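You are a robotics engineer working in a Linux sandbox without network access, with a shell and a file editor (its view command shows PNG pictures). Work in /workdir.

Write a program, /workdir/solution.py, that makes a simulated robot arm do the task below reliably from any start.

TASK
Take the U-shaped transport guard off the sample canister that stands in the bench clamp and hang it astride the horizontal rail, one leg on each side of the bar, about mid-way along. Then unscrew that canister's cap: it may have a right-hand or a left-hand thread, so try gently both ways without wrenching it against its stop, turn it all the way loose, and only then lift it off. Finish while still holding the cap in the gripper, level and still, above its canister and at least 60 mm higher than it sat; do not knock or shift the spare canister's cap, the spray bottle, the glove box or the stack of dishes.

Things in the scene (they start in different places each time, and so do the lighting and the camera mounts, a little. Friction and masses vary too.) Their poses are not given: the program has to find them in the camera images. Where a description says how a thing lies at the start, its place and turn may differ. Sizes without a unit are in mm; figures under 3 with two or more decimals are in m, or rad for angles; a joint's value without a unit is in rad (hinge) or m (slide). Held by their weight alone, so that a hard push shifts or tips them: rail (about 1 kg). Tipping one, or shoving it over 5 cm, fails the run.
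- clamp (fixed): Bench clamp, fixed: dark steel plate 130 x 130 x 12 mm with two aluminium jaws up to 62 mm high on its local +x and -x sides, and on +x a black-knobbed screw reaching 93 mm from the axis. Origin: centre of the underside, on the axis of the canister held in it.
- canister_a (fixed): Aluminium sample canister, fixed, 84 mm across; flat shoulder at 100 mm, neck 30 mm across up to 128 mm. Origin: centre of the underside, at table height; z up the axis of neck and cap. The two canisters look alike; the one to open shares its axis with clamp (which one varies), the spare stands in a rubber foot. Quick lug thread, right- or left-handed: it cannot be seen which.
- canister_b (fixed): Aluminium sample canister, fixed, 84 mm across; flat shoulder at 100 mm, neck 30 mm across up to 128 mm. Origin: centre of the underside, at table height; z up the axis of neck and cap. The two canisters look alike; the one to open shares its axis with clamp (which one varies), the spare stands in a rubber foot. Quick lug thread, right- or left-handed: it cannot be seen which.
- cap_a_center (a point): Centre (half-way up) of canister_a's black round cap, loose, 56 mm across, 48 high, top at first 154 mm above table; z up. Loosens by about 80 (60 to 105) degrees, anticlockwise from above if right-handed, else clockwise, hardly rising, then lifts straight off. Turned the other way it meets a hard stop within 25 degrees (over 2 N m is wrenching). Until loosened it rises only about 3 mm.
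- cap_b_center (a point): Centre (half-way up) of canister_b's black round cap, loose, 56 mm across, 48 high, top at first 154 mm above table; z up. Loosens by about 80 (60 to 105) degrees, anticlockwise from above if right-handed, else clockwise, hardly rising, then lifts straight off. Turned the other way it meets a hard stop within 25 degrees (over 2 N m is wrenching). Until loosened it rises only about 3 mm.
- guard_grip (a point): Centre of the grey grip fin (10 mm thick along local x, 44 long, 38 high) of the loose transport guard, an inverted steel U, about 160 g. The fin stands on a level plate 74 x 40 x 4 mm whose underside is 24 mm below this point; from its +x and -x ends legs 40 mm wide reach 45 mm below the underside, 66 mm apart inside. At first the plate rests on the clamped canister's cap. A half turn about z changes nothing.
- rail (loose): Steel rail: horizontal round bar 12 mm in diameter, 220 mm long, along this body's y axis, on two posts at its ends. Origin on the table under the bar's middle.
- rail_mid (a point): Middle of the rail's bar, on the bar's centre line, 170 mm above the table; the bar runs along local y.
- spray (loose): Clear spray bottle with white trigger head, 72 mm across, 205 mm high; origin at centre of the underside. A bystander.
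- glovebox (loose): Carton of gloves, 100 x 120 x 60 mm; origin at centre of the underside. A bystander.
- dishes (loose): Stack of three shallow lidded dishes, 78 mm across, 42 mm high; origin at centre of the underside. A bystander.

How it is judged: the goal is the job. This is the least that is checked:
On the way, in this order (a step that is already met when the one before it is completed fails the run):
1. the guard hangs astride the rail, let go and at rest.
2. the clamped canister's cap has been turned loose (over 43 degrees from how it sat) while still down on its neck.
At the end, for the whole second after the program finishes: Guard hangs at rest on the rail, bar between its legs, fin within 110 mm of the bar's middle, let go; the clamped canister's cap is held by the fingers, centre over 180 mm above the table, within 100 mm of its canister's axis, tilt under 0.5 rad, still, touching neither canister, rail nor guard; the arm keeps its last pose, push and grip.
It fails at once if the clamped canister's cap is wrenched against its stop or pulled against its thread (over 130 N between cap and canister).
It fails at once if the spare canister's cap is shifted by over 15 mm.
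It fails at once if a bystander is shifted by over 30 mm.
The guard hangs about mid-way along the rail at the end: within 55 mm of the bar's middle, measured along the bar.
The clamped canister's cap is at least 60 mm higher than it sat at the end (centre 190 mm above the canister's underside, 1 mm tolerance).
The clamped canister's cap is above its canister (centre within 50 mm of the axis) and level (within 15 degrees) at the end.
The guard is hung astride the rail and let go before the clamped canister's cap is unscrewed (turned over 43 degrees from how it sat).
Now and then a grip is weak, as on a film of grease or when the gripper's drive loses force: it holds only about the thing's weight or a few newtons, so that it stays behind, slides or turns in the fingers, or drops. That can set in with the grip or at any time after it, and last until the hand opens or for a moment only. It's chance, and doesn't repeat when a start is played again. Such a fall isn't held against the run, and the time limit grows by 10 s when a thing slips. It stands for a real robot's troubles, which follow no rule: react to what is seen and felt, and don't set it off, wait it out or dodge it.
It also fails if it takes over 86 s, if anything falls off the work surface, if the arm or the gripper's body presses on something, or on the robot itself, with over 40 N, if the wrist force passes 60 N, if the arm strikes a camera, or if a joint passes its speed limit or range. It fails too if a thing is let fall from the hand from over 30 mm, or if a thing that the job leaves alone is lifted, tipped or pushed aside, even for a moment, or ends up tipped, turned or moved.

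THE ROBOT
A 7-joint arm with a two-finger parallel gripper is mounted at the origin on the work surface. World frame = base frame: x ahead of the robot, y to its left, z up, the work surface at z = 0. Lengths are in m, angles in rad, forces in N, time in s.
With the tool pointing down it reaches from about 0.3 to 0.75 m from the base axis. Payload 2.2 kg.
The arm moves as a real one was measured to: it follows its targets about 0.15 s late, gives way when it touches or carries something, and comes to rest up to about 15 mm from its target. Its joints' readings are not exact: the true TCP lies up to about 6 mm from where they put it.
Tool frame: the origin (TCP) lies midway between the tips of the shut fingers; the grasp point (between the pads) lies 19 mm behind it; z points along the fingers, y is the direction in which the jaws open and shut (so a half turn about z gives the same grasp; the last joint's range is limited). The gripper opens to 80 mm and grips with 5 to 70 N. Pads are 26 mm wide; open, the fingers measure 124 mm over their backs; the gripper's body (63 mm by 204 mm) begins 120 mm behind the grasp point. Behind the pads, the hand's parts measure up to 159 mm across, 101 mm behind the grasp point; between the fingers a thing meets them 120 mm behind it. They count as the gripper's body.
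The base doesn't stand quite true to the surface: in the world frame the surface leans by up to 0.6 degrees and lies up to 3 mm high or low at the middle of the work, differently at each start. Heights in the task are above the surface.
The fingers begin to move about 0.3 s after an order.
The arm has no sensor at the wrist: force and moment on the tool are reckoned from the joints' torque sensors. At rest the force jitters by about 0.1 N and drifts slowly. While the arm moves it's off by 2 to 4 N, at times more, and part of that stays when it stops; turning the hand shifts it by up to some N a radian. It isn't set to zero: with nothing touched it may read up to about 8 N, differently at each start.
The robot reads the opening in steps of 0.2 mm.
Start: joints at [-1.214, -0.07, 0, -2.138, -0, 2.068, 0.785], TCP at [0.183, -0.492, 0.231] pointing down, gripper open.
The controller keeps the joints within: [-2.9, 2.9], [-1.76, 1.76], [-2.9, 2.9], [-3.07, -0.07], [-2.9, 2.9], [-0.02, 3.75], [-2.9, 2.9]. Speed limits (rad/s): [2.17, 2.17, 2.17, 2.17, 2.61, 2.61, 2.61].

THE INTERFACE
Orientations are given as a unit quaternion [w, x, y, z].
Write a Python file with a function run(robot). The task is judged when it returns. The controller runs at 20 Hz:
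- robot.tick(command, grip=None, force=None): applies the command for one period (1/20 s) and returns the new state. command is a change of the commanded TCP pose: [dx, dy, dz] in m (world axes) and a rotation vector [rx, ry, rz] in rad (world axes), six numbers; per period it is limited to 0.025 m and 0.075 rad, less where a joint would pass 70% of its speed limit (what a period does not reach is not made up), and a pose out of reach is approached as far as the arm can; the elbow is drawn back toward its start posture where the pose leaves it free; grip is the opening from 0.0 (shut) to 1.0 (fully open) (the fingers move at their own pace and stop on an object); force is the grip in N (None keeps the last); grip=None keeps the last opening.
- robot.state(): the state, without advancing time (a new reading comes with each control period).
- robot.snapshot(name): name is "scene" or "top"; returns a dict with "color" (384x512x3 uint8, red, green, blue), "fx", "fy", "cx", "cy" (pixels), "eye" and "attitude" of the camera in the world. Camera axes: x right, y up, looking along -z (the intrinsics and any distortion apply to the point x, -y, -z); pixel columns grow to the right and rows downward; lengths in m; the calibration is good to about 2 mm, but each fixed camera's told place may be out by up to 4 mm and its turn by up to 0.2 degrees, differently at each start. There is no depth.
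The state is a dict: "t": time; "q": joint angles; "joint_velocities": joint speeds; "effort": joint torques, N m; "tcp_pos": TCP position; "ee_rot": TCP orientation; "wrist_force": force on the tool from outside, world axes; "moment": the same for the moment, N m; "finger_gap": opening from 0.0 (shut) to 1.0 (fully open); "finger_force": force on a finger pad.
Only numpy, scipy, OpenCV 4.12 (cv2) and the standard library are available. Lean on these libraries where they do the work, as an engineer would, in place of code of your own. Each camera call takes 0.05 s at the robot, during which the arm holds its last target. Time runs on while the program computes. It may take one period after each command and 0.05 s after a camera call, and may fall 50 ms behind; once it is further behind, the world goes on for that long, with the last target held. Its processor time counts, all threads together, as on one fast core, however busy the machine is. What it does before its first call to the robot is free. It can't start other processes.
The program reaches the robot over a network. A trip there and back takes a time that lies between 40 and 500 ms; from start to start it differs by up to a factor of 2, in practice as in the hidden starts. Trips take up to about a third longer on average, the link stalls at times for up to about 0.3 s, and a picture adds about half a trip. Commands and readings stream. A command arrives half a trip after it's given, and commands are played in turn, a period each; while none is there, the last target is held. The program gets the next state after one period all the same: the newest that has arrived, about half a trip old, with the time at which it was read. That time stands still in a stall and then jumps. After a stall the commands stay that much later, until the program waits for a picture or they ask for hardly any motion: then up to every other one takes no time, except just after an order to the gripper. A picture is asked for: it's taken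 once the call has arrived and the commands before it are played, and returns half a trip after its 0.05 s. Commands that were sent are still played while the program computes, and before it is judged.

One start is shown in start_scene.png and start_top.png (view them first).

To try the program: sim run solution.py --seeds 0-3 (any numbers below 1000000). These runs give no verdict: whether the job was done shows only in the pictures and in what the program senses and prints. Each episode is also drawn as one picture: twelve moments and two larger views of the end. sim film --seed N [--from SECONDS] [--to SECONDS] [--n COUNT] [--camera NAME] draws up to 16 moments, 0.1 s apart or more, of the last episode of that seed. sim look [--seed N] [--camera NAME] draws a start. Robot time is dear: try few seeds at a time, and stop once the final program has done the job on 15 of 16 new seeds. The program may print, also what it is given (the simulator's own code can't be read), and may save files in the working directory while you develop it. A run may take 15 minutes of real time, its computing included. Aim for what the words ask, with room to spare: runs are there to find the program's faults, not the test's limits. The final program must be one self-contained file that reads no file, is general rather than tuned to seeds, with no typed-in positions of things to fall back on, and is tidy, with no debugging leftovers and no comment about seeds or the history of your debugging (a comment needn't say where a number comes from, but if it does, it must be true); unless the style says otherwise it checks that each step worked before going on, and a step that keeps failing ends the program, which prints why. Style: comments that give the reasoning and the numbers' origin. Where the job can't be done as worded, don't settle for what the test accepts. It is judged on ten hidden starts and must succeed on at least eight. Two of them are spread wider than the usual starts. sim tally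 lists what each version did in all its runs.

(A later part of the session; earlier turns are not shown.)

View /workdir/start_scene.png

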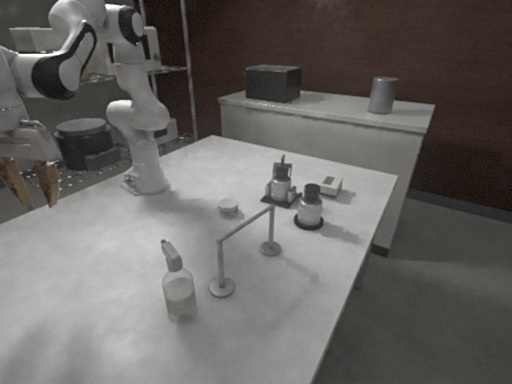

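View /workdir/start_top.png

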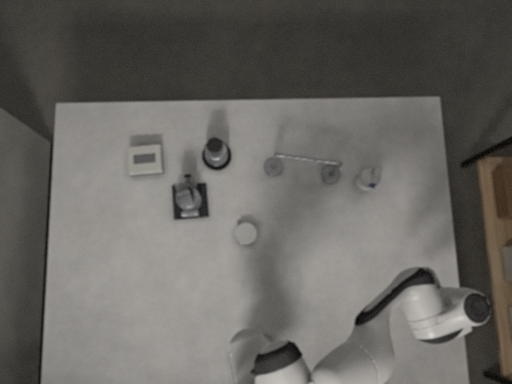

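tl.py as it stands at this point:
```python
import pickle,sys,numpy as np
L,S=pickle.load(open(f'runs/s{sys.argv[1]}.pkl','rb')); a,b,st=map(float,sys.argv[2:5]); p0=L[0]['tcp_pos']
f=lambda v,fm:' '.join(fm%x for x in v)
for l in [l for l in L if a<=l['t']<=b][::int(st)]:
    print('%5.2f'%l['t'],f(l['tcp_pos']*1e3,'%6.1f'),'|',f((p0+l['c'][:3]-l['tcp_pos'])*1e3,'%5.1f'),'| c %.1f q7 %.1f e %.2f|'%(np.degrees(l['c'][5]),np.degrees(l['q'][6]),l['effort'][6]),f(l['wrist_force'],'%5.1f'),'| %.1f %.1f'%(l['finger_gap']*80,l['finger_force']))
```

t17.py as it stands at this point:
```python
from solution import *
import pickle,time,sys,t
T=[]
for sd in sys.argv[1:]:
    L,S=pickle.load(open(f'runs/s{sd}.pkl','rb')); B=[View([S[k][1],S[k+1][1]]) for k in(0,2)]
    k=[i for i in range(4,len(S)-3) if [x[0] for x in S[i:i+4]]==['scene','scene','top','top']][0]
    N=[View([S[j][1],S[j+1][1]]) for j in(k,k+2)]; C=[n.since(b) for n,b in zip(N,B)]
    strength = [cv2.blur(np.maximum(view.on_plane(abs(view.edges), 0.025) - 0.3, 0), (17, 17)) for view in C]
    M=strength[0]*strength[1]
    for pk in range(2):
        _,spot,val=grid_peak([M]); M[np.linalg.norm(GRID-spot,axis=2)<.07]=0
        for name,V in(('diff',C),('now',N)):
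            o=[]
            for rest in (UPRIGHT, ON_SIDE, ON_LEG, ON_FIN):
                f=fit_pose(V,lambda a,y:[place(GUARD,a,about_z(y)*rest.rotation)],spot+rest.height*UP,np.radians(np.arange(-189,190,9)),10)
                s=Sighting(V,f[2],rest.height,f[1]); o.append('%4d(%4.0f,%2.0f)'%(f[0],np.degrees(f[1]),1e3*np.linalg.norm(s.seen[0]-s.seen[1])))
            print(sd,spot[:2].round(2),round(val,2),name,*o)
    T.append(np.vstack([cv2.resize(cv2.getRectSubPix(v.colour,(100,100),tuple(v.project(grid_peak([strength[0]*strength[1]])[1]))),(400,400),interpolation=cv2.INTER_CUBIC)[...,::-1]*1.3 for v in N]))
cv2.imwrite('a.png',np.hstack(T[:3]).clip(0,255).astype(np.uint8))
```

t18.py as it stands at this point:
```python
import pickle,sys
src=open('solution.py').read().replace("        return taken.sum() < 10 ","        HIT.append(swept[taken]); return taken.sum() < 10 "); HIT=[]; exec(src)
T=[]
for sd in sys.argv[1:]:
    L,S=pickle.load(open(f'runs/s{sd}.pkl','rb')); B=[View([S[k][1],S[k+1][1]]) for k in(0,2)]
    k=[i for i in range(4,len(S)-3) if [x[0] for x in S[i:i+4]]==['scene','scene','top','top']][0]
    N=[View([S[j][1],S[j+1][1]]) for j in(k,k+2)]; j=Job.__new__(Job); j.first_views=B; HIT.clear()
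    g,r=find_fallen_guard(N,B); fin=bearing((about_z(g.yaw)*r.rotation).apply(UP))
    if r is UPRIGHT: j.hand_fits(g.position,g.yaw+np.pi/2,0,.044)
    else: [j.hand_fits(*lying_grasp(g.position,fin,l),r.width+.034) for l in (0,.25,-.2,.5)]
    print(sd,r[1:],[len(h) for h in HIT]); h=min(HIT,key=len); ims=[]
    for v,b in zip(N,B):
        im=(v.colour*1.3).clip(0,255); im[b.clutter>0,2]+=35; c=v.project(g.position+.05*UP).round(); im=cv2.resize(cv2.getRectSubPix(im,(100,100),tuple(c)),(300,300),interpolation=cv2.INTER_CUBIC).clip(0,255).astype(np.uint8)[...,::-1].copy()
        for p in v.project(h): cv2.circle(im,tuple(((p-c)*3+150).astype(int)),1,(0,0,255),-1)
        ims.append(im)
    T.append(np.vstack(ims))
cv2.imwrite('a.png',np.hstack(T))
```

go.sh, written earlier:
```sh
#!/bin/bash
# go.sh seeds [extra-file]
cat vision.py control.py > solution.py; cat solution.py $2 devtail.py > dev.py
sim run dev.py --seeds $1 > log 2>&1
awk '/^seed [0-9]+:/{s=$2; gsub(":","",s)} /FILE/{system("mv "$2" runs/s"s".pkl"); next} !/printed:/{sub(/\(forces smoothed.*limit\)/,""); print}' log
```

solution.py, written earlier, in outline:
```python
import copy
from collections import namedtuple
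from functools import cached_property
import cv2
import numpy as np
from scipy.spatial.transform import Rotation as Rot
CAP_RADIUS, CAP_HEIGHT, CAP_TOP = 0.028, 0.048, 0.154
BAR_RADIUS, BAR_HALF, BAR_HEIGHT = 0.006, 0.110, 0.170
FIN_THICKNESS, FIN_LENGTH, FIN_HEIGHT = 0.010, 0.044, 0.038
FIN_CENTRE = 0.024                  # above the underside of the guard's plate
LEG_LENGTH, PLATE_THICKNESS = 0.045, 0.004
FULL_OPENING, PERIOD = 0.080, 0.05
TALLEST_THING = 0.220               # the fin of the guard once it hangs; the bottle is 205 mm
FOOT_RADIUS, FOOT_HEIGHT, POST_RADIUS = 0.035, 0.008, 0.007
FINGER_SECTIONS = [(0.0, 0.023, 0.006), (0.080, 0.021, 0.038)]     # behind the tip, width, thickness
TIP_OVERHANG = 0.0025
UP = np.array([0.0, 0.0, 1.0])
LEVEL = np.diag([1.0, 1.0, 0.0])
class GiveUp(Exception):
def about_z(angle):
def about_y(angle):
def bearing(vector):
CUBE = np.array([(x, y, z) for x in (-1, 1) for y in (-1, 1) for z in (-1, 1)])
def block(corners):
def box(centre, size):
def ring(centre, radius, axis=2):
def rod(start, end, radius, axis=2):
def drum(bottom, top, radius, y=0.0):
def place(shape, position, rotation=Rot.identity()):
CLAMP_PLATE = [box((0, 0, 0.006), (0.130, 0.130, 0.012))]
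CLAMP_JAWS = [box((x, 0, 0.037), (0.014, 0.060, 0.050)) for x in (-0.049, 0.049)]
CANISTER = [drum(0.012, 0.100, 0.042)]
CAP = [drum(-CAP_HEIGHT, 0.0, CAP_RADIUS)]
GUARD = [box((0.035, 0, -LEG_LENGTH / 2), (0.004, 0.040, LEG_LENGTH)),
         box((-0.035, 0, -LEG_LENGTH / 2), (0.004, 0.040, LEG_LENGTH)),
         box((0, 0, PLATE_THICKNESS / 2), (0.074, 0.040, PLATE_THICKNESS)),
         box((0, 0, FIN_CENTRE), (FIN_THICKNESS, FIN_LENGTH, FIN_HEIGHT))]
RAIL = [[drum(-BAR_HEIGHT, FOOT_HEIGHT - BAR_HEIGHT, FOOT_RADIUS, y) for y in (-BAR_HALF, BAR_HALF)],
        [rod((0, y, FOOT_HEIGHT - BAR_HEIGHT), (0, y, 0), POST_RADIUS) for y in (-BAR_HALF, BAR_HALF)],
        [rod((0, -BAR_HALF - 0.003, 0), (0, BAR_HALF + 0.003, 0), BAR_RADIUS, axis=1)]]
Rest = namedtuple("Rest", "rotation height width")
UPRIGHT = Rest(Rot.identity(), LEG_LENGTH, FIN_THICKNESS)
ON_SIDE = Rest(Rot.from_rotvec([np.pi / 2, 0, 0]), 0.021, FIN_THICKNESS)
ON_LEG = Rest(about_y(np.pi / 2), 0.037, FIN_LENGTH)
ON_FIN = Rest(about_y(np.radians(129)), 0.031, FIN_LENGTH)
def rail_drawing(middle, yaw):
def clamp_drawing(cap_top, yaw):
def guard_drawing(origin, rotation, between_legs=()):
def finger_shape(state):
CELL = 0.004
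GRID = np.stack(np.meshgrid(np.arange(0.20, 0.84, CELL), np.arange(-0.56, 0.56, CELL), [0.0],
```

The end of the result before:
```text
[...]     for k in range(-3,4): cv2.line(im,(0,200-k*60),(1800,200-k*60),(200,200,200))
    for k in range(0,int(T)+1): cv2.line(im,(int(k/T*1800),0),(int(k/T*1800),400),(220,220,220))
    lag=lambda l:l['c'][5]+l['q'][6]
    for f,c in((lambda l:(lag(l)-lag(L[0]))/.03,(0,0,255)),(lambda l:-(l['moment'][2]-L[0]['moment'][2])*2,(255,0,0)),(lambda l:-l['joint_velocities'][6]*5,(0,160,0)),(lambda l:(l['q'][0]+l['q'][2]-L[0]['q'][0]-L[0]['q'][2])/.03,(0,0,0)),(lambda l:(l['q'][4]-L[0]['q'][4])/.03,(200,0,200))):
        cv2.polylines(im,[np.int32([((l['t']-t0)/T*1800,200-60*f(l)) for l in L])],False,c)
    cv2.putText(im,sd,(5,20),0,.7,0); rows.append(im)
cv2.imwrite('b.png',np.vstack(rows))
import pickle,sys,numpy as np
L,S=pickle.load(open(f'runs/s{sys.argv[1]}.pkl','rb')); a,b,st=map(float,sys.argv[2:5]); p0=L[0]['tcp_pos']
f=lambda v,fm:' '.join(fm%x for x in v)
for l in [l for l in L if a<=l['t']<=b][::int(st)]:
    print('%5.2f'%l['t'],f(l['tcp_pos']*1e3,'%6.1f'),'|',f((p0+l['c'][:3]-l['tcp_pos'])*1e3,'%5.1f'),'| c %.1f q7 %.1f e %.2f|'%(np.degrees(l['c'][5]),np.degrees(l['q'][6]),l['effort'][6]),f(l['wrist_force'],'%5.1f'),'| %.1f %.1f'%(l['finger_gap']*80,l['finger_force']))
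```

```bash
cd /workdir && ./go.sh 100,101,103,107; sed -n 790,855p solution.py
```

```text
seed 100: ran (57.14 s, 0.85 s of it while the program computed)
  peaks : {'wrist_N': 7.92, 'joint_speed': 0.57}
      0.5 s  canister at [0.56 0.22], rail at [ 0.557 -0.199]
     21.9 s  the guard rests on the bar, -4.2 mm off its centre
     25.0 s  the guard rests on the bar, 5.0 mm off its centre
     27.9 s  the guard rests on the bar, 2.4 mm off its centre
     35.0 s  the guard hangs still, 10 mm from the bar's middle
     39.5 s  holding the cap; the hand was 2.5 mm off its axis
     52.6 s  turned +132 degrees, to a stop, met with 1.1 N m
     55.8 s  the cap is up by 86 mm
     55.8 s  done: the guard is on the rail and the cap is held above its canister
seed 101: ran (55.74 s, 1.03 s of it while the program computed)
  peaks : {'wrist_N': 13.07, 'joint_speed': 0.29}
      0.5 s  canister at [ 0.409 -0.114], rail at [0.52  0.287]
     21.8 s  the guard rests on the bar, 3.3 mm off its centre
     28.9 s  the guard hangs still, 10 mm from the bar's middle
     33.4 s  holding the cap; the hand was 0.6 mm off its axis
     36.4 s  turned +12 degrees, to a stop, met with 0.7 N m
     51.4 s  turned -128 degrees, to a stop, met with 0.7 N m
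     54.4 s  the cap is up by 80 mm
     54.4 s  done: the guard is on the rail and the cap is held above its canister
seed 103: ran (58.46 s, 0.73 s of it while the program computed)
  peaks : {'wrist_N': 10.82, 'joint_speed': 0.3}
      0.5 s  canister at [ 0.616 -0.248], rail at [0.372 0.26 ]
     23.7 s  the guard rests on the bar, -0.5 mm off its centre
     31.4 s  the guard hangs still, 0 mm from the bar's middle
     41.5 s  holding the cap; the hand was 11.4 mm off its axis
     54.1 s  turned +124 degrees, to a stop, met with 1.1 N m
     57.1 s  the cap is up by 73 mm
     57.1 s  done: the guard is on the rail and the cap is held above its canister
seed 107: ran (52.08 s, 0.81 s of it while the program computed)
  peaks : {'wrist_N': 9.55, 'joint_speed': 0.61}
      0.5 s  canister at [0.502 0.126], rail at [ 0.439 -0.158]
     21.9 s  the guard rests on the bar, -0.2 mm off its centre
     29.2 s  the guard hangs still, 10 mm from the bar's middle
     35.0 s  holding the cap; the hand was 7.4 mm off its axis
     47.8 s  turned +128 degrees, to a stop, met with 0.7 N m
     50.7 s  the cap is up by 88 mm
     50.7 s  done: the guard is on the rail and the cap is held above its canister
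seed 100 drawn, picture: /workdir/pics/film_71_100.png
seed 101 drawn, picture: /workdir/pics/film_71_101.png
seed 103 drawn, picture: /workdir/pics/film_71_103.png
seed 107 drawn, picture: /workdir/pics/film_71_107.png
4 run
        fin_at_rest = bearing(rest.rotation.apply(UP))
        to_tool = tool_rotation(yaw, pitch).inv()
        return Hold(to_tool.apply(origin - position), to_tool * about_z(fin - fin_at_rest) * rest.rotation,
                    np.pi / 2 if rest is ON_SIDE else 0.0, -pitch)

    def grip_lying_guard(self, position, rest):
        """Comes down round the fin, unless the fingers land on something, and lifts."""
        arm = self.arm
        arm.settle(0.003, LEVEL)
        if arm.descend(position[2], position[2] + 0.004) and arm.position[2] > position[2] + 0.008:
            return False
        arm.settle(0.004)
        return self.lift_guard(rest.width)

    def hand_fits(self, position, yaw, pitch, opening):
        """Whether the hand can come straight down to a pose.

        A point counts as taken if both of the first pictures show something there.
        """
        # Distance behind the tips, and half sizes with 5 to 10 mm to spare: fingers, body, wrist.
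        finger = opening / 2 + 0.011
        sections = ([(back, 0.018, finger + 0.4 * min(back, 0.08)) for back in np.arange(0.02, 0.13, 0.02)]
                    + [(back, 0.042, 0.112) for back in np.arange(0.13, 0.23, 0.02)]
                    + [(back, 0.065, 0.065) for back in np.arange(0.23, 0.39, 0.02)])
        if not 0.28 < np.hypot(*wrist_position(position, yaw, pitch)[:2]) < 0.70:
            return False
        backs, half_x, half_y = np.array(sections).T[..., None]
        x, y = np.mgrid[-1:1:5j, -1:1:15j].reshape(2, -1)
        hand = np.stack(np.broadcast_arrays(x * half_x, y * half_y, -backs), axis=-1).reshape(-1, 3)
        hand = position + tool_rotation(yaw, pitch).apply(hand)
        swept = np.vstack([hand + height * UP for height in np.arange(0, TALLEST_THING, 0.015)])
        swept = swept[swept[:, 2] < TALLEST_THING]
        taken = np.logical_and(*[view.shows_something(swept) for view in self.first_views])
        return taken.sum() < 10         # a few points are noise

    def clear_place(self, origin, fin, yaw, opening):
        """The nearest place, and turn, at which the lying guard leaves room for the leaning hand."""
        spots = GRID[::10, ::10].reshape(-1, 3) + origin[2] * UP
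        reach = np.hypot(spots[:, 0], spots[:, 1])
        spots = spots[(reach > 0.36) & (reach < 0.62)]
        around = np.vstack([ring(0.0, radius) for radius in (0.02, 0.04, 0.06, 0.075)])
        for spot in sorted(spots, key=lambda spot: np.linalg.norm(spot - origin)):
            if self.first_views[1].shows_something(spot + around).any():
                continue
            for turn in sorted(np.radians(np.arange(-150, 151, 30)), key=abs):
                poses = [lying_grasp(spot, fin + turn, lean, yaw + turn) for lean in (RIGHTING_LEAN, 0.4, 0.0)]
                if all(abs(last_joint(*pose)) < 2.2 and self.hand_fits(*pose, opening) for pose in poses):
                    return spot, turn
        raise GiveUp("there is no clear place on the table at which to right the fallen guard")

    def lift_guard(self, width):
        """Grips the fin and lifts. If the grip weakens early on, the guard is taken again."""
        arm = self.arm
        start = arm.position[2]

        def slipping():
            # Up to 25 mm the legs are still well down over the cap, so the way back is sure.
            return arm.is_loose() and arm.position[2] < start + 0.025

        for _ in range(3):
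            if not arm.grasp(width, GUARD_FORCE):
                return False
            # Gently until the legs are clear, as they may rub on the cap.
            if arm.move(arm.goal + 0.055 * UP, speed=0.06, servo=LEVEL, abort=slipping):
                arm.rise(0.25)
                return not arm.is_empty()
```

```bash
cd /workdir && python3 tl.py 103 28 42 3; echo; python3 tl.py 107 27 35.5 3; cat t13.py
```

```bash
cd /workdir && ls pics | tail -20; ls -t pics | head -20
```

```text
28.02  580.6 -197.6  277.0 |  20.8 -32.4   0.6 | c 108.8 q7 -17.8 e 0.06|  -0.9   3.0   2.8 | 80.1 0.0
28.18  594.6 -225.9  276.5 |  14.3 -19.7   1.1 | c 107.0 q7 -17.8 e 0.05|  -2.2   1.9   2.5 | 80.1 0.0
28.33  604.5 -246.2  276.2 |   7.8  -6.6   1.4 | c 106.2 q7 -17.8 e 0.26|  -1.3   1.2   2.1 | 80.1 0.0
28.48  610.8 -256.3  275.6 |   1.8   3.0  -2.5 | c 106.1 q7 -17.8 e 0.74|  -1.0   2.7   2.3 | 80.1 0.0
28.62  613.6 -258.1  274.4 |  -1.1   4.8 -21.7 | c 106.1 q7 -17.8 e 0.69|  -1.4   1.9   3.6 | 80.1 0.0
28.77  612.7 -255.7  264.9 |  -0.2   2.4 -39.6 | c 106.1 q7 -17.7 e 0.48|  -0.1   0.1   5.1 | 80.1 0.0
28.93  608.7 -253.9  238.9 |   3.8   0.6 -34.2 | c 106.1 q7 -17.6 e 0.42|  -1.3   0.2   3.5 | 80.1 0.0
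29.08  608.8 -254.6  208.2 |   3.7   1.2  -7.9 | c 106.1 q7 -17.6 e 0.55|  -2.4   1.7   2.7 | 80.1 0.0
29.22  609.7 -254.3  196.7 |   2.8   1.0   3.7 | c 106.1 q7 -17.5 e 0.74|  -1.5   2.7   4.2 | 80.1 0.0
29.38  611.2 -254.0  197.1 |   1.3   0.7   3.3 | c 106.1 q7 -17.4 e 0.70|  -2.5   2.9   4.7 | 80.1 0.0
29.53  611.8 -253.1  197.8 |   0.8  -0.2   2.5 | c 106.1 q7 -17.3 e 0.75|  -2.9   3.4   4.6 | 80.1 0.0
29.68  612.1 -252.2  197.6 |   0.4  -1.1   2.8 | c 106.1 q7 -17.2 e 0.73|  -2.6   3.1   4.3 | 80.1 0.0
29.83  612.4 -251.7  197.3 |   0.1  -1.6   3.0 | c 106.1 q7 -17.1 e 0.70|  -3.0   3.2   4.5 | 80.1 0.0
29.98  612.5 -251.6  197.4 |   0.1  -1.8   3.0 | c 106.1 q7 -17.0 e 0.69|  -3.2   3.1   4.5 | 80.1 0.0
30.13  612.5 -251.5  197.5 |   0.1  -1.9   2.9 | c 106.1 q7 -16.8 e 0.70|  -3.2   3.3   4.3 | 80.1 0.0
30.28  612.5 -251.4  197.5 |   0.0  -1.9   2.9 | c 106.1 q7 -16.7 e 0.69|  -3.1   3.2   4.2 | 80.1 0.0
30.43  612.5 -251.4  197.4 |   0.0  -1.9   2.9 | c 106.1 q7 -16.6 e 0.71|  -3.2   3.2   4.1 | 80.1 0.0
30.58  612.5 -251.4  197.4 |   0.1  -1.9   2.9 | c 106.1 q7 -16.4 e 0.69|  -3.1   3.2   4.2 | 80.1 0.0
30.73  612.5 -251.4  197.5 |   0.0  -1.9   2.9 | c 106.1 q7 -16.3 e 0.73|  -3.0   3.2   4.0 | 80.1 0.0
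30.88  612.5 -251.4  197.5 |   0.0  -2.0   2.9 | c 106.1 q7 -16.2 e 0.73|  -3.0   3.2   4.1 | 80.1 0.0
31.72  612.5 -251.3  197.5 |   2.2  -6.2  -4.8 | c 106.1 q7 -16.1 e 0.78|  -2.8   3.6   4.1 | 80.1 0.0
31.86  612.4 -252.3  197.0 |   7.2 -14.3 -20.9 | c 106.1 q7 -16.1 e 0.72|  -2.7   4.3   4.7 | 80.1 0.0
32.02  613.4 -259.4  186.2 |   9.7 -13.7 -21.9 | c 106.1 q7 -16.1 e 0.59|  -1.3   4.9   4.3 | 80.1 0.0
32.17  615.5 -268.0  165.9 |   7.9  -5.6  -2.5 | c 106.1 q7 -16.1 e 0.18|  -0.6   1.9   3.6 | 80.1 0.0
32.31  617.7 -270.4  157.8 |   5.6  -3.1   5.6 | c 106.1 q7 -16.1 e 0.20|  -2.0   2.3   2.7 | 80.1 0.0
32.46  621.4 -270.3  161.2 |   3.5  -2.7   2.2 | c 106.3 q7 -16.1 e 0.19|  -2.0   2.1   2.7 | 80.1 0.0
32.61  622.3 -270.1  162.0 |   4.2  -2.2   1.5 | c 106.6 q7 -16.1 e 0.09|  -2.1   1.7   2.1 | 80.1 0.0
32.76  622.9 -269.1  162.1 |   5.0  -2.6   1.4 | c 106.8 q7 -16.1 e 0.00|  -1.7   1.9   1.9 | 80.1 0.0
32.91  623.9 -268.3  162.6 |   5.2  -3.1   0.9 | c 107.1 q7 -16.1 e -0.14|  -2.2   1.6   1.1 | 80.1 0.0
33.06  624.8 -267.6  163.1 |   5.2  -3.7  -4.6 | c 107.3 q7 -16.1 e -0.28|  -2.1   1.3   1.4 | 80.1 0.0
33.22  624.9 -266.9  161.9 |   5.8  -4.5 -11.0 | c 107.5 q7 -16.1 e -0.32|  -2.4   1.9   2.7 | 80.1 0.0
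33.37  625.1 -266.8  154.7 |   6.3  -4.9 -11.3 | c 107.7 q7 -16.1 e -0.08|  -1.7   3.9   8.4 | 80.1 2.5
33.52  625.5 -266.2  153.4 |   6.2  -5.7  -7.5 | c 107.8 q7 -16.2 e -0.19|  -4.4   3.9  14.0 | 80.1 5.0
33.66  625.6 -266.1  153.5 |   6.0  -5.7  -7.6 | c 107.8 q7 -16.3 e -0.14|  -4.4   4.1  13.6 | 80.1 4.8
33.82  625.7 -266.1  153.4 |   6.0  -5.7   0.3 | c 107.8 q7 -16.3 e -0.12|  -4.6   4.2  13.8 | 80.1 4.9
33.96  626.7 -266.8  154.8 |   4.9  -5.0  10.2 | c 107.8 q7 -16.3 e -0.09|  -3.4   3.6   7.2 | 80.1 2.1
34.11  630.2 -269.1  159.3 |   3.7  -5.5   4.0 | c 107.8 q7 -16.3 e -0.13|  -1.7   2.6   3.3 | 80.1 0.0
34.26  633.5 -271.0  163.6 |   4.6  -8.8  -5.2 | c 107.8 q7 -16.3 e -0.21|  -1.4   2.8   3.4 | 80.1 0.0
34.41  633.3 -274.5  161.2 |   4.8  -5.3  -2.8 | c 107.8 q7 -16.4 e -0.20|  -1.8   2.9   4.7 | 80.1 0.0
34.57  634.8 -277.2  157.0 |   3.3  -2.6   1.3 | c 107.8 q7 -16.5 e -0.28|  -2.0   2.2   5.1 | 80.1 0.0
34.72  636.4 -276.8  157.0 |   0.6  -2.0   1.3 | c 107.9 q7 -16.5 e -0.22|  -2.2   2.8   5.1 | 80.1 0.0
34.86  637.1 -276.6  157.5 |  -1.4  -1.5   0.8 | c 108.0 q7 -16.5 e -0.32|  -2.0   2.1   4.3 | 80.1 0.0
35.02  637.1 -276.5  157.5 |  -2.9  -0.9   0.8 | c 108.0 q7 -16.5 e -0.35|  -1.9   2.1   4.4 | 80.1 0.0
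35.17  637.1 -276.4  157.5 |  -4.4  -0.2   0.8 | c 108.1 q7 -16.5 e -0.34|  -1.9   2.0   4.3 | 80.1 0.0
35.31  637.1 -276.4  157.5 |  -5.9   0.4   0.9 | c 108.1 q7 -16.5 e -0.36|  -2.0   2.0   4.4 | 80.1 0.0
35.46  637.0 -276.3  157.4 |  -7.4   1.1   0.9 | c 108.2 q7 -16.5 e -0.37|  -1.9   1.8   4.2 | 80.1 0.0
35.62  636.1 -275.9  157.1 |  -7.9   1.2   1.2 | c 108.2 q7 -16.5 e -0.33|  -1.9   2.2   3.8 | 80.1 0.0
35.77  635.0 -275.4  156.8 |  -7.9   1.3   1.5 | c 108.2 q7 -16.5 e -0.34|  -1.7   2.1   4.0 | 80.1 0.0
35.91  634.1 -275.1  156.5 |  -7.8   1.2  -3.2 | c 108.2 q7 -16.5 e -0.40|  -1.7   1.6   4.0 | 80.1 0.0
36.06  633.4 -274.7  156.1 |  -7.6   1.2 -10.3 | c 108.2 q7 -16.5 e -0.29|  -1.1   2.0   4.1 | 80.1 0.0
36.22  632.6 -274.2  154.8 |  -7.0   0.7  -8.9 | c 108.2 q7 -16.5 e -0.43|  -1.2   1.1  10.4 | 80.1 2.9
36.36  632.1 -273.9  154.1 |  -6.5   0.4  -8.2 | c 108.2 q7 -16.5 e -0.36|  -0.8   1.3  15.3 | 80.1 5.4
36.52  632.1 -273.9  154.1 |  -6.5   0.4  -7.3 | c 108.2 q7 -16.5 e -0.36|  -0.9   1.5  14.5 | 80.1 5.0
36.67  632.1 -273.9  154.2 |  -6.5   0.4   3.9 | c 108.2 q7 -16.5 e -0.34|  -1.1   1.5  14.3 | 80.1 5.0
36.82  632.5 -274.1  155.3 |  -6.9   0.6  10.5 | c 108.2 q7 -16.5 e -0.30|  -1.8   2.0   6.0 | 80.1 1.3
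36.95  632.8 -274.4  157.4 | -12.0   7.2   4.4 | c 108.2 q7 -16.5 e -0.21|  -1.5   2.5   2.8 | 80.1 0.0
37.06  632.8 -274.1  160.5 | -17.0  13.1  -2.9 | c 108.2 q7 -16.5 e -0.18|  -1.2   2.0   3.2 | 80.1 0.0
37.26  628.4 -266.2  156.7 | -12.6   5.2   0.9 | c 108.2 q7 -16.5 e 0.15|  -0.7   2.7   3.9 | 80.1 0.0
37.42  623.3 -261.4  153.7 |  -7.6   0.5   1.4 | c 108.1 q7 -16.5 e 0.11|  -1.0   2.5   3.5 | 80.1 0.2
37.55  622.2 -261.1  154.9 |  -6.7   0.1  -7.3 | c 107.9 q7 -16.5 e 0.17|  -0.9   2.3   3.1 | 80.1 0.0
37.72  618.0 -259.5  148.9 |  -2.0  -1.8  -8.8 | c 107.7 q7 -16.5 e 0.41|  -0.8   3.1   3.7 | 80.1 0.0
37.87  616.6 -259.3  140.6 |   0.9  -2.6  -8.0 | c 107.5 q7 -16.5 e 0.44|  -1.5   2.8   3.7 | 80.1 0.0
38.02  616.9 -259.7  133.7 |   2.3  -2.8  -8.6 | c 107.2 q7 -16.5 e 0.58|  -0.7   2.6   4.5 | 80.1 0.0
38.16  617.1 -260.0  127.8 |   3.7  -2.9 -10.3 | c 107.0 q7 -16.5 e 0.67|  -1.1   2.7   5.1 | 80.1 0.0
38.30  617.5 -260.3  121.8 |   4.8  -3.1 -11.7 | c 106.8 q7 -16.5 e 0.75|  -1.5   2.7   5.2 | 80.1 0.0
38.46  618.7 -260.6  113.9 |   5.0  -3.0 -11.3 | c 106.6 q7 -16.5 e 0.76|  -2.9   3.3   4.6 | 80.1 0.0
38.62  620.2 -261.0  105.6 |   3.4  -2.7  -3.1 | c 106.6 q7 -16.2 e 0.74|  -2.3   2.8   2.8 | 80.1 0.0
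38.77  620.9 -261.2  101.5 |   2.7  -2.4   1.0 | c 106.6 q7 -16.1 e 0.79|  -2.0   3.1   5.2 | 80.1 0.8
38.92  621.0 -261.2  101.6 |   3.0  -2.5   3.8 | c 106.4 q7 -16.1 e 0.78|  -2.5   3.1   4.7 | 80.1 0.5
39.05  621.1 -261.3  101.7 |   3.3  -2.4   6.5 | c 106.3 q7 -16.0 e 0.79|  -2.4   3.1   3.8 | 80.1 0.3
39.21  622.7 -261.7  103.3 |   2.0  -2.1   7.5 | c 106.2 q7 -15.9 e 0.81|  -2.3   3.4   3.2 | 80.1 0.1
39.36  624.8 -262.2  105.6 |  -0.3  -1.4   6.6 | c 106.2 q7 -15.7 e 0.93|  -1.1   3.7   2.4 | 80.1 0.1
39.52  626.0 -262.7  107.6 |  -2.4  -0.6   6.0 | c 106.1 q7 -15.7 e 0.91|  -1.6   3.8   2.5 | 80.1 0.1
39.67  626.3 -262.9  108.5 |  -3.8  -0.0   6.0 | c 106.1 q7 -15.6 e 0.90|  -1.3   3.5   1.9 | 80.1 0.1
39.80  626.6 -263.0  109.2 |  -5.3   0.5   6.0 | c 106.1 q7 -15.6 e 0.93|  -1.1   3.6   2.1 | 80.1 0.1
39.97  626.8 -263.0  109.7 |  -6.8   1.0   5.9 | c 106.1 q7 -15.6 e 0.94|  -1.3   3.8   2.1 | 80.1 0.2
40.12  626.5 -263.0  109.9 |  -7.8   1.4   6.0 | c 106.1 q7 -15.5 e 0.98|  -0.8   3.8   2.2 | 80.1 0.1
40.26  625.7 -262.6  110.6 |  -8.2   1.5   5.6 | c 106.1 q7 -15.5 e 0.96|  -0.5   3.6   2.3 | 80.1 0.0
40.41  624.6 -262.2  111.2 |  -7.4   1.2   5.0 | c 106.1 q7 -15.5 e 0.95|  -0.6   3.5   2.2 | 80.1 0.0
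40.57  623.7 -261.8  111.3 |  -6.6   0.8   4.9 | c 106.1 q7 -15.5 e 0.86|  -1.0   3.1   1.5 | 80.1 0.0
40.72  623.6 -261.8  111.3 |  -6.4   0.8   4.9 | c 106.1 q7 -15.5 e 0.83|  -1.1   3.0   1.7 | 78.5 0.0
40.87  620.8 -258.5  111.2 |  -3.6  -2.5   5.0 | c 106.1 q7 -15.4 e 0.84|  -4.2   6.4   3.1 | 65.3 2.2
41.02  617.5 -254.2  111.7 |  -0.3  -6.7   4.5 | c 106.1 q7 -15.3 e 0.68|  -4.4   5.2   1.7 | 53.3 20.0
41.16  617.5 -254.3  111.7 |  -0.3  -6.7   4.5 | c 106.1 q7 -15.3 e 0.69|  -4.2   5.2   1.5 | 53.3 20.0
41.32  617.5 -254.2  111.7 |  -8.2   1.5   4.5 | c 106.1 q7 -15.3 e 0.69|  -4.3   5.1   1.7 | 53.3 20.0
41.47  615.6 -253.3  111.8 |  -6.3   0.6   4.4 | c 106.1 q7 -15.1 e 0.77|  -0.8   2.4   0.1 | 53.3 20.0
41.61  614.6 -252.8  112.3 |  -5.3   0.1   3.9 | c 108.4 q7 -15.0 e 0.75|  -0.4   2.5   0.1 | 53.3 20.0
41.76  614.6 -252.8  112.4 |  -5.3   0.1   3.8 | c 110.7 q7 -15.0 e -0.12|  -0.0   2.5  -0.0 | 53.3 20.0
41.91  614.5 -252.6  112.3 |  -5.3  -0.2   3.9 | c 113.0 q7 -15.8 e -0.20|  -0.1   2.5   1.0 | 53.3 20.0

27.00  495.4  131.7  197.6 |   3.3  -2.1   2.3 | c 115.2 q7 10.4 e -0.15|  -1.8   6.0   2.3 | 80.1 0.0
27.13  495.7  132.0  197.9 |   2.9  -2.4   1.9 | c 115.2 q7 10.4 e -0.11|  -1.8   5.9   1.8 | 80.1 0.0
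27.30  495.8  132.0  198.0 |   2.9  -2.4   1.8 | c 115.2 q7 10.5 e -0.12|  -1.8   5.8   1.8 | 80.1 0.0
27.45  495.8  132.0  198.1 |   2.8  -2.3   1.7 | c 115.2 q7 10.5 e -0.09|  -1.7   5.9   1.6 | 80.1 0.0
27.58  495.8  131.9  198.2 |   2.8  -2.3   1.6 | c 115.2 q7 10.6 e -0.04|  -1.6   5.9   1.5 | 80.1 0.0
27.75  495.9  131.9  198.3 |   2.8  -2.3   1.5 | c 115.2 q7 10.6 e -0.08|  -1.6   6.0   1.1 | 80.1 0.0
27.90  495.9  131.9  198.4 |   2.8  -2.3   1.5 | c 115.2 q7 10.7 e -0.04|  -1.5   5.9   1.0 | 80.1 0.0
28.04  495.9  131.9  198.4 |   2.8  -2.2   1.4 | c 115.2 q7 10.7 e -0.05|  -1.6   5.9   0.8 | 80.1 0.0
28.20  495.9  131.8  198.5 |   2.8  -2.2   1.3 | c 115.2 q7 10.7 e -0.03|  -1.5   5.9   0.8 | 80.1 0.0
28.35  495.9  131.8  198.6 |   2.8  -2.2   1.3 | c 115.2 q7 10.8 e -0.01|  -1.4   5.8   0.7 | 80.1 0.0
29.53  495.9  131.8  198.7 |   2.9  -3.0  -8.7 | c 115.2 q7 10.9 e -0.01|  -1.5   5.8   0.8 | 80.1 0.0
29.69  495.6  131.2  197.1 |   3.7  -3.8 -24.4 | c 115.2 q7 10.9 e -0.06|  -1.3   6.5   2.4 | 80.1 0.0
29.84  494.1  129.1  183.1 |   5.3  -2.0 -15.1 | c 115.2 q7 10.9 e 0.40|   0.1   4.4   2.2 | 80.1 0.0
29.98  494.0  128.0  168.9 |   5.3  -0.9  -0.9 | c 115.2 q7 10.9 e 0.28|  -0.6   3.4  -0.1 | 80.1 0.0
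30.13  495.5  128.5  166.0 |   4.6  -1.9   2.1 | c 115.0 q7 10.9 e 0.15|  -1.0   4.4   0.9 | 80.1 0.0
30.29  495.9  128.8  166.1 |   6.2  -3.7   1.9 | c 114.5 q7 10.9 e 0.37|  -0.4   4.1   0.6 | 80.1 0.0
30.44  497.6  127.6  166.4 |   6.3  -3.9   1.6 | c 114.1 q7 11.5 e 0.40|   0.0   4.5   0.2 | 80.1 0.0
30.58  499.3  126.2  166.8 |   5.9  -3.5   1.2 | c 113.7 q7 12.3 e 0.06|  -1.1   4.3  -0.1 | 80.1 0.0
30.73  500.8  125.0  167.1 |   5.1  -2.9  -1.6 | c 113.5 q7 13.1 e 0.15|  -0.8   4.3   0.4 | 80.1 0.0
30.89  501.9  124.0  167.3 |   4.4  -2.2  -9.3 | c 113.4 q7 13.7 e -0.16|  -1.9   3.9   1.0 | 80.1 0.0
31.04  502.0  123.3  164.4 |   4.4  -1.5 -13.9 | c 113.3 q7 14.1 e 0.03|  -1.3   4.1   2.0 | 80.1 0.0
31.19  501.6  123.0  155.9 |   5.0  -1.0 -12.9 | c 113.4 q7 14.3 e 0.38|  -0.1   4.3   2.5 | 80.1 0.0
31.34  501.9  123.1  147.4 |   4.9  -0.9 -11.9 | c 113.4 q7 14.3 e 0.42|   0.2   5.3   1.6 | 80.1 0.0
31.49  502.4  123.3  140.0 |   4.5  -0.9 -12.0 | c 113.5 q7 14.3 e 0.03|  -1.2   4.9   2.4 | 80.1 0.0
31.64  502.5  123.5  132.7 |   4.3  -1.0 -12.2 | c 113.5 q7 14.3 e 0.07|  -1.1   4.3   2.4 | 80.1 0.0
31.78  502.5  123.6  125.7 |   4.3  -1.1 -12.6 | c 113.5 q7 14.3 e 0.07|  -1.2   3.7   1.1 | 80.1 0.0
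31.93  502.5  123.7  118.1 |   4.3  -1.2  -5.1 | c 113.5 q7 14.3 e -0.11|  -1.7   4.6   2.1 | 80.1 0.0
32.09  502.8  123.8  113.1 |   4.0  -1.3  -0.1 | c 113.5 q7 14.3 e -0.03|  -1.4   4.2   2.2 | 80.1 0.0
32.17  503.1  123.9  113.0 |   3.5  -1.3   1.1 | c 113.5 q7 14.3 e -0.07|  -1.6   4.0   2.6 | 80.1 0.0
32.17  503.1  123.9  113.0 |   3.5  -1.3   1.1 | c 113.5 q7 14.3 e -0.07|  -1.6   4.0   2.6 | 80.1 0.0
32.54  503.3  123.9  113.0 |   3.1  -1.5   1.8 | c 113.5 q7 14.3 e -0.11|  -1.8   3.9   2.8 | 80.1 0.0
32.69  503.3  123.9  113.0 |   2.8  -1.5   2.9 | c 113.6 q7 14.3 e -0.14|  -1.8   3.9   2.8 | 80.1 0.0
32.84  503.3  123.9  113.0 |   2.6  -1.5   4.1 | c 113.6 q7 14.3 e -0.14|  -1.8   4.0   2.7 | 80.1 0.0
32.99  503.4  123.9  113.0 |   2.3  -1.5   5.2 | c 113.6 q7 14.3 e -0.16|  -1.9   4.0   2.7 | 80.1 0.0
33.14  503.4  123.8  113.1 |   2.0  -1.5   6.3 | c 113.6 q7 14.3 e -0.18|  -1.9   4.0   2.5 | 80.1 0.0
33.29  503.7  123.9  113.8 |   1.4  -1.6   6.6 | c 113.6 q7 14.3 e -0.23|  -2.1   3.9   2.4 | 80.1 0.0
33.38  504.0  123.9  114.6 |   0.6  -1.7   6.6 | c 113.6 q7 14.3 e -0.27|  -2.1   4.1   1.9 | 80.1 0.0
33.52  504.5  124.0  115.7 |  -0.1  -1.8   5.5 | c 113.6 q7 14.3 e -0.27|  -2.2   4.1   1.3 | 80.1 0.0
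33.74  505.1  124.0  117.2 |  -0.7  -1.8   4.1 | c 113.6 q7 14.3 e -0.20|  -1.8   4.5   1.1 | 80.1 0.0
33.89  505.3  124.1  117.8 |  -0.9  -1.9   3.5 | c 113.6 q7 14.3 e -0.27|  -2.1   4.5   1.1 | 80.1 0.0
34.04  505.4  124.0  117.8 |  -1.0  -1.8   3.4 | c 113.6 q7 14.3 e -0.29|  -2.1   4.4   1.2 | 80.1 0.0
34.19  505.4  124.0  117.8 |  -1.0  -1.8   3.4 | c 113.6 q7 14.3 e -0.29|  -2.1   4.4   1.2 | 80.1 0.0
34.34  505.4  124.0  117.9 |  -1.0  -1.8   3.4 | c 113.6 q7 14.3 e -0.23|  -4.5   6.4   2.9 | 70.8 2.2
34.48  503.0  129.7  118.5 |   1.4  -7.5   2.7 | c 113.6 q7 14.5 e 0.19|  -8.0   9.9   4.0 | 57.0 4.6
34.64  501.9  130.8  118.6 |   2.5  -8.6   2.6 | c 113.6 q7 14.6 e 0.16|  -4.7   9.8   1.7 | 53.5 20.0
34.79  501.8  130.8  118.6 |  -0.4  -1.8   2.6 | c 113.6 q7 14.7 e 0.20|  -4.7  10.0   1.9 | 53.5 20.0
34.94  501.8  130.8  118.6 |  -0.4  -1.8   2.6 | c 113.6 q7 14.7 e 0.22|  -4.6  10.0   1.9 | 53.5 20.0
35.08  501.7  131.2  118.6 |  -0.3  -2.2   2.6 | c 114.4 q7 14.7 e 0.28|  -2.4   5.5   1.3 | 53.5 20.0
35.23  501.7  131.4  118.6 |  -0.3  -2.4   2.6 | c 116.7 q7 14.9 e 0.27|  -1.3   5.4   0.1 | 53.5 20.0
35.38  501.7  131.4  118.6 |  -0.3  -2.4   2.6 | c 119.0 q7 14.9 e 0.28|  -1.2   5.2   0.2 | 53.5 20.0
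from solution import *
import pickle,sys
R=[]
for sd in sys.argv[1:]:
    L,S=pickle.load(open(f'runs/s{sd}.pkl','rb')); B=[View([S[k][1],S[k+1][1]]) for k in(0,2)]; c,cy=find_canister(B)
    R.append(np.hstack([cv2.resize(cv2.getRectSubPix(d['color'],(110,110),tuple(View([d]).project(c.position-.03*UP))),(440,440),interpolation=cv2.INTER_CUBIC)[...,::-1] for n,d,s in S[-4:]]))
cv2.imwrite('a.png',np.vstack(R))
```

```text
film_56_38.png
film_56_39.png
film_56_40.png
film_57_41.png
film_58_42.png
film_59_43.png
film_67_100.png
film_67_101.png
film_67_102.png
film_67_103.png
film_67_104.png
film_67_105.png
film_67_106.png
film_67_107.png
film_71_100.png
film_71_101.png
film_71_103.png
film_71_107.png
look_1.png
part_0_10.png
film_71_107.png
film_71_103.png
film_71_101.png
film_71_100.png
film_67_107.png
film_67_106.png
film_67_105.png
film_67_104.png
film_67_103.png
film_67_102.png
film_67_101.png
film_67_100.png
film_59_43.png
film_58_42.png
film_57_41.png
film_56_40.png
film_56_39.png
film_56_38.png
film_56_37.png
film_52_36.png
```

```bash
cd /workdir && cat > t17.py <<'E'
from solution import *
import pickle,sys
R=[]
for sd in sys.argv[1:]:
    L,S=pickle.load(open(f'runs/s{sd}.pkl','rb'))
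    sc=[(d,s) for n,d,s in S[4:] if n=='scene']
    row=[]
    for d,s in [sc[0]]+[x for x in sc if x[1]['finger_gap']>.95][:1]:
        v=View([d]); sh=finger_shape(s)
        sco,shift=v.match([sh],5,v.with_colour())
        print(sd,'%.1f'%s['t'],round(sco),shift,(v.displacement(s['tcp_pos'],shift)*1e3).round(1))
        c=v.project(s['tcp_pos']+.03*UP); W=90;K=5
        im=cv2.resize(cv2.getRectSubPix(d['color'],(W,W),tuple(c)),(W*K,W*K),interpolation=cv2.INTER_CUBIC)[...,::-1].copy(); raw=im.copy()
        for so in sh:
            for col,sf in(((0,255,0),0),((0,0,255),shift)):
                p=((v.project(np.vstack(so))+sf-c)+(W)/2)*K
                cv2.polylines(im,[cv2.convexHull(np.int32(p))],True,col)
        row+=[raw,im]
    R.append(np.hstack(row))
cv2.imwrite('a.png',np.vstack(R))
E
python3 t17.py 103 107 100
```

View /workdir/a.png

```text
103 8.3 2543 [-0.5  0.5] [-0.7 -1.4 -1. ]
103 30.9 1230 [-0.625 -5.75 ] [-6.1  6.5 12.3]
107 8.3 1797 [ 0.75 -0.25] [2.3 1.7 0.8]
107 28.4 1468 [0.5   0.375] [ 1.9  0.4 -1.3]
100 7.8 645 [ 1.   -0.75] [3.  2.7 2.8]
100 34.4 1228 [ 1.  -0.5] [3.2 2.4 1.9]
```

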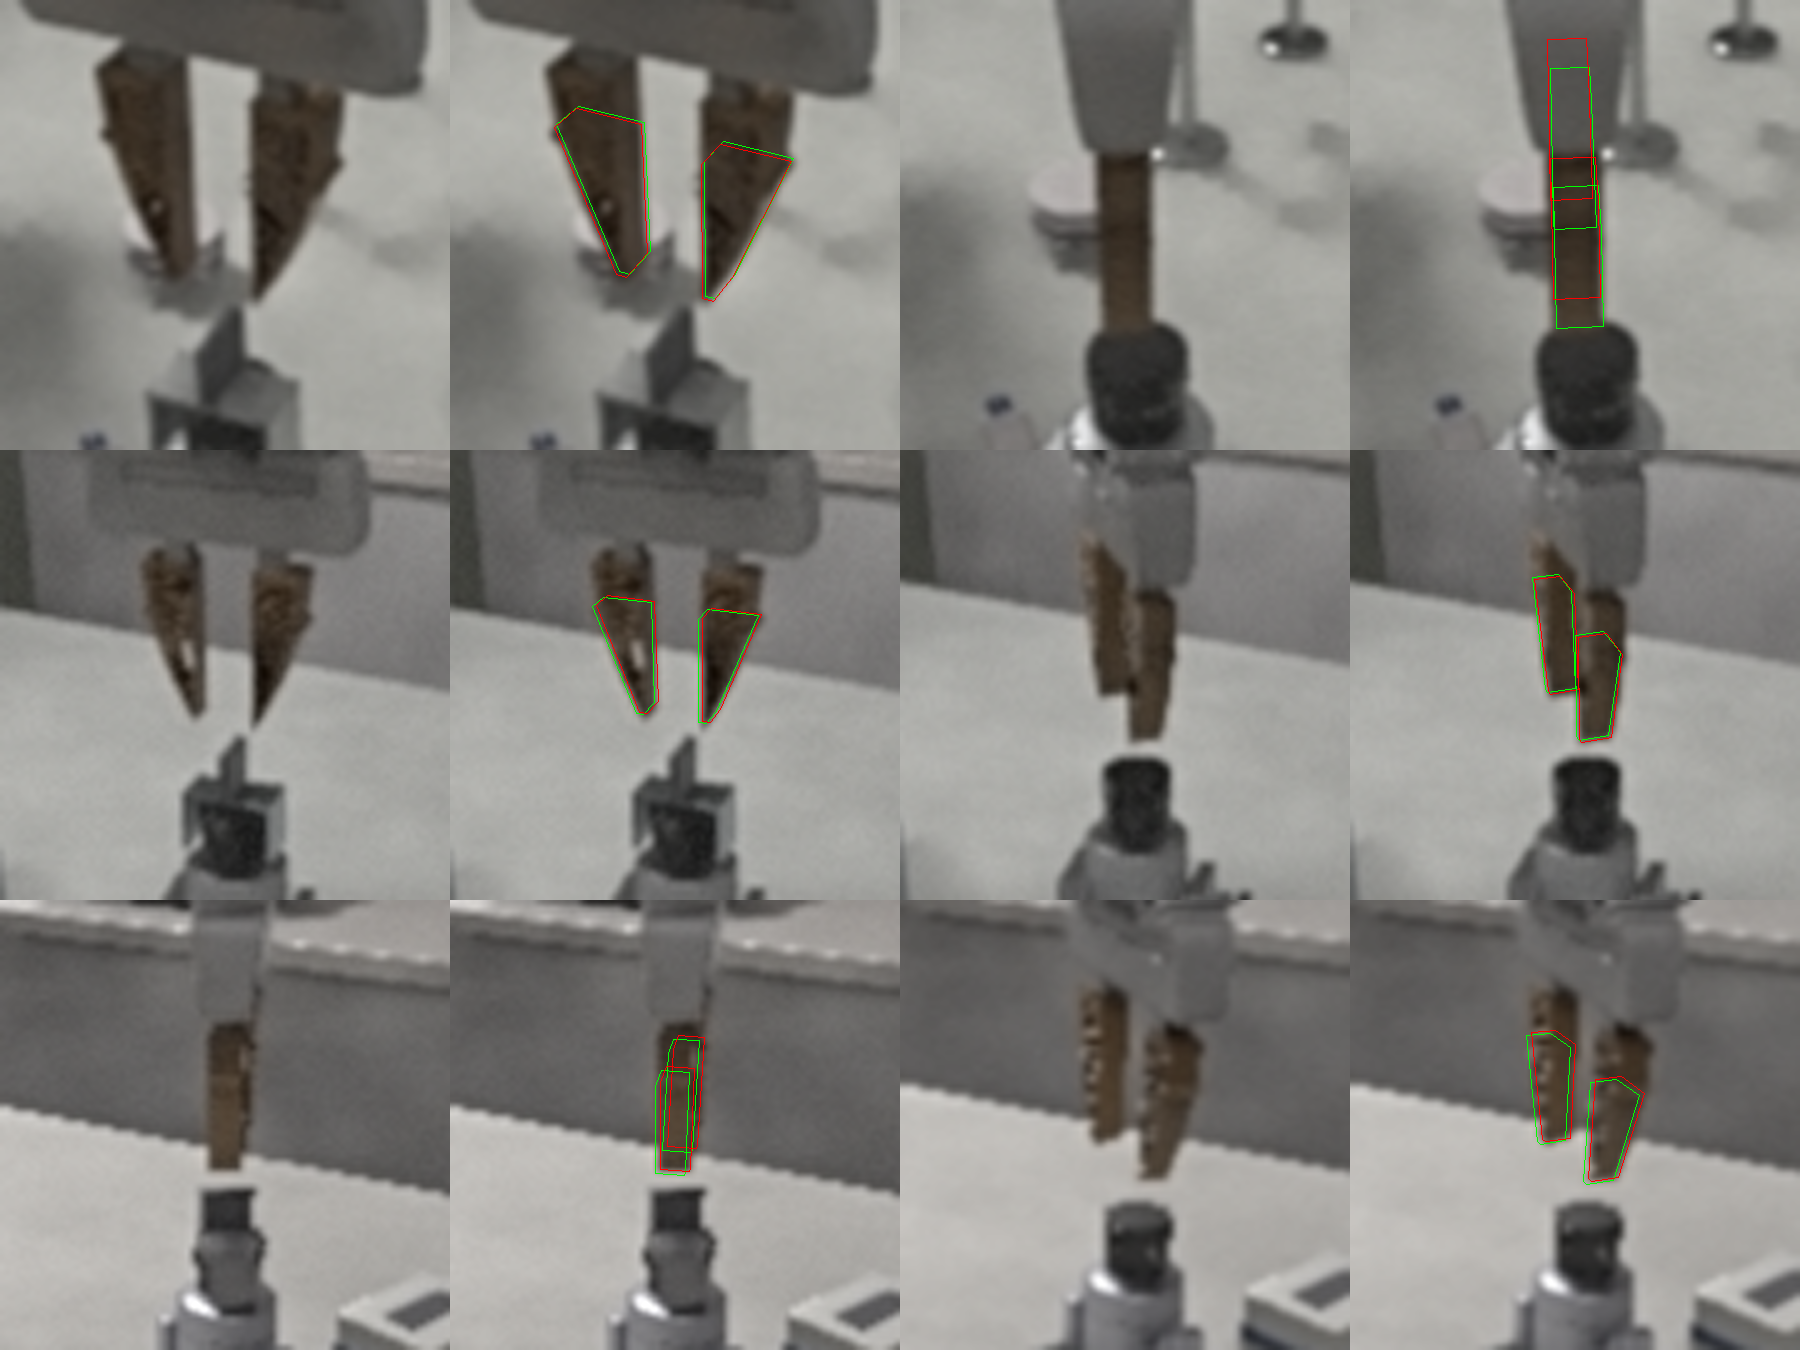

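```bash
cd /workdir && ls runs | wc -l; cat > t18.py <<'E'
from solution import *
import solution,pickle,sys,glob,re
def body(state,back,sx,sy):
    return place([box((0,0,-back-.03),(sx,sy,.06))],state["tcp_pos"],Rot.from_quat(state["ee_rot"],scalar_first=True))
def match_masked(v,s,reach=5):
    # ignore the rows near the cut end
    import copy
    R=Rot.from_quat(s["ee_rot"],scalar_first=True); hg=s['finger_gap']*.04
    cover,origin=v.render([finger_shape(s)])
    ends=[[np.vstack([f[np.isclose(f[:,2],f[:,2].max(),atol=.004)] for f in so])] for so in finger_shape(s)]
    m=np.zeros(cover.shape[:2],np.uint8)
    for e in ends: cv2.fillConvexPoly(m,cv2.convexHull(np.int32(np.round(v.project(e[0])-origin))),1)
    m=cv2.dilate(m,np.ones((7,7)))
    old=solution.band_pass
    w=copy.copy(v); ch=v.with_colour()
    solution.band_pass=lambda im,b: old(im,b).reshape(im.shape)*(1-m)[...,None]
    try: return w.match([finger_shape(s)],reach,ch)
    finally: solution.band_pass=old
out=[]
for fn in sorted(glob.glob('runs/s*.pkl'),key=lambda f:int(re.findall(r'\d+',f)[0])):
    L,S=pickle.load(open(fn,'rb'))
    if len(S)<6 or S[2][0]!='top' or S[1][0]!='scene': continue
    sc=[(d,s) for n,d,s in S[4:] if n=='scene']
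    hold=[l for l in L if .6<l['finger_gap']<.72 and l['finger_force']>15]
    if not hold: continue
    c2=[x for x in sc if x[1]['finger_gap']>.95 and x[1]['t']<hold[0]['t']]
    if not c2: continue
    B=[View([S[k][1],S[k+1][1]]) for k in(0,2)]; c,cy=find_canister(B)
    g=[l for l in L if l['finger_force']>30 and l['finger_gap']<.15][0]
    h=g['tcp_pos'][2]-.0065
    r={}
    for nm,f in dict(A=lambda v,s:v.match([finger_shape(s)],5,v.with_colour()),C=match_masked).items():
        r[nm]=[]
        for d,s in (sc[0],c2[0]):
            v=View([d]); r[nm].append(v.displacement(s['tcp_pos'],f(v,s)[1]))
    l=hold[3]; jaw=Rot.from_quat(l['ee_rot'],scalar_first=True).apply([0,1,0]); ray=c.rays[0][1]
    if jaw@ray<0: jaw=-jaw
    out.append((fn,c,h,r,l['tcp_pos'],jaw))
    e=lambda sh:(c.locate(sh,h,.002)-l['tcp_pos'])@jaw*1e3
    print(fn,'dz',*['%5.1f'%(x[2]*1e3) for k in r for x in r[k]],'| err',*['%5.1f'%e(x) for k in r for x in (*r[k],np.mean(r[k],0))],'elev %.0f'%np.degrees(np.arcsin(-ray[2])))
pickle.dump(out,open('o18.pkl','wb'))
E
python3 t18.py
```

```text
40
runs/s1.pkl dz   0.9   0.3  16.0  16.1 | err   4.5   5.3   4.9 -13.2 -13.4 -13.3 elev 33
runs/s2.pkl dz   6.3   2.9  22.4  22.6 | err  -2.6   0.1  -1.2 -27.7 -28.1 -27.9 elev 23
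runs/s3.pkl dz   2.3  -0.9  21.2  21.3 | err  -5.6  -2.2  -3.9 -31.0 -31.3 -31.2 elev 25
runs/s4.pkl dz   6.1   5.3  20.3  20.4 | err  -1.5  -0.8  -1.1 -20.7 -21.1 -20.9 elev 26
runs/s5.pkl dz   1.6   2.1  14.8  14.9 | err  -0.1  -0.9  -0.5 -15.5 -15.9 -15.7 elev 36
runs/s6.pkl dz   3.6   2.3  21.1  21.3 | err  -1.5  -0.4  -0.9 -25.8 -26.3 -26.0 elev 25
runs/s7.pkl dz   1.4   3.2  15.4  15.5 | err  -9.4 -11.8 -10.6 -25.0 -25.3 -25.1 elev 34
runs/s8.pkl dz   0.6  -2.9  22.3  22.4 | err  -1.1   1.5   0.2 -34.9 -35.2 -35.1 elev 22
runs/s9.pkl dz   5.6   3.7  16.0  16.1 | err  -8.4  -6.1  -7.3 -19.0 -19.3 -19.1 elev 34
runs/s10.pkl dz   0.9   2.8  21.4  21.5 | err   4.5   2.7   3.6 -26.1 -26.4 -26.2 elev 24
runs/s11.pkl dz   1.8   2.3  21.2  21.4 | err   0.3  -0.0   0.1 -27.0 -27.5 -27.2 elev 24
runs/s12.pkl dz  -2.4  -4.3  17.8  17.9 | err  -0.3   2.1   0.9 -25.7 -25.9 -25.8 elev 32
runs/s13.pkl dz   1.6   2.1  17.6  17.7 | err   1.5   0.5   1.0 -14.7 -15.0 -14.9 elev 32
runs/s14.pkl dz   2.8   2.4  14.9  15.0 | err  -0.5  -0.2  -0.3 -10.5 -10.7 -10.6 elev 36
runs/s15.pkl dz   4.2   1.4  20.9  21.2 | err  -0.8   1.5   0.3 -26.6 -27.1 -26.8 elev 24
runs/s16.pkl dz   0.7   0.2  16.6  16.6 | err  -0.0   0.6   0.3 -19.9 -20.1 -20.0 elev 33
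runs/s30.pkl dz   0.5  -1.8  20.8  21.1 | err  -0.2   1.6   0.7 -30.6 -31.0 -30.8 elev 25
runs/s31.pkl dz   4.4   3.8  17.0  17.2 | err   0.3   1.0   0.6  -9.7 -10.1  -9.9 elev 33
runs/s32.pkl dz   4.4   4.9  15.0  15.0 | err   1.2   0.3   0.7 -12.4 -12.6 -12.5 elev 35
runs/s33.pkl dz   1.2   2.3  15.1  15.1 | err   1.0  -0.6   0.2 -16.6 -16.9 -16.7 elev 37
runs/s34.pkl dz   7.3   3.9  22.9  23.1 | err  -1.9   0.1  -0.9 -28.6 -29.0 -28.8 elev 23
runs/s35.pkl dz  -0.5  -0.6  15.2  15.2 | err  -0.8  -0.9  -0.8 -13.5 -13.7 -13.6 elev 36
runs/s37.pkl dz  -0.2  -1.1  16.2  16.3 | err  -6.9  -5.7  -6.3 -17.6 -17.8 -17.7 elev 35
runs/s100.pkl dz   2.8   1.9  20.8  20.9 | err  -2.9  -1.9  -2.4 -31.8 -32.2 -32.0 elev 25
runs/s101.pkl dz   4.6   1.2  18.1  18.2 | err  -3.7   0.4  -1.7 -20.0 -20.3 -20.1 elev 30
runs/s103.pkl dz  -1.0  12.3  13.1  13.1 | err   2.2 -16.1  -7.0 -16.8 -17.0 -16.9 elev 39
runs/s107.pkl dz   0.8  -1.3  20.4  20.6 | err  -8.0  -5.7  -6.8 -35.5 -36.0 -35.8 elev 27
```

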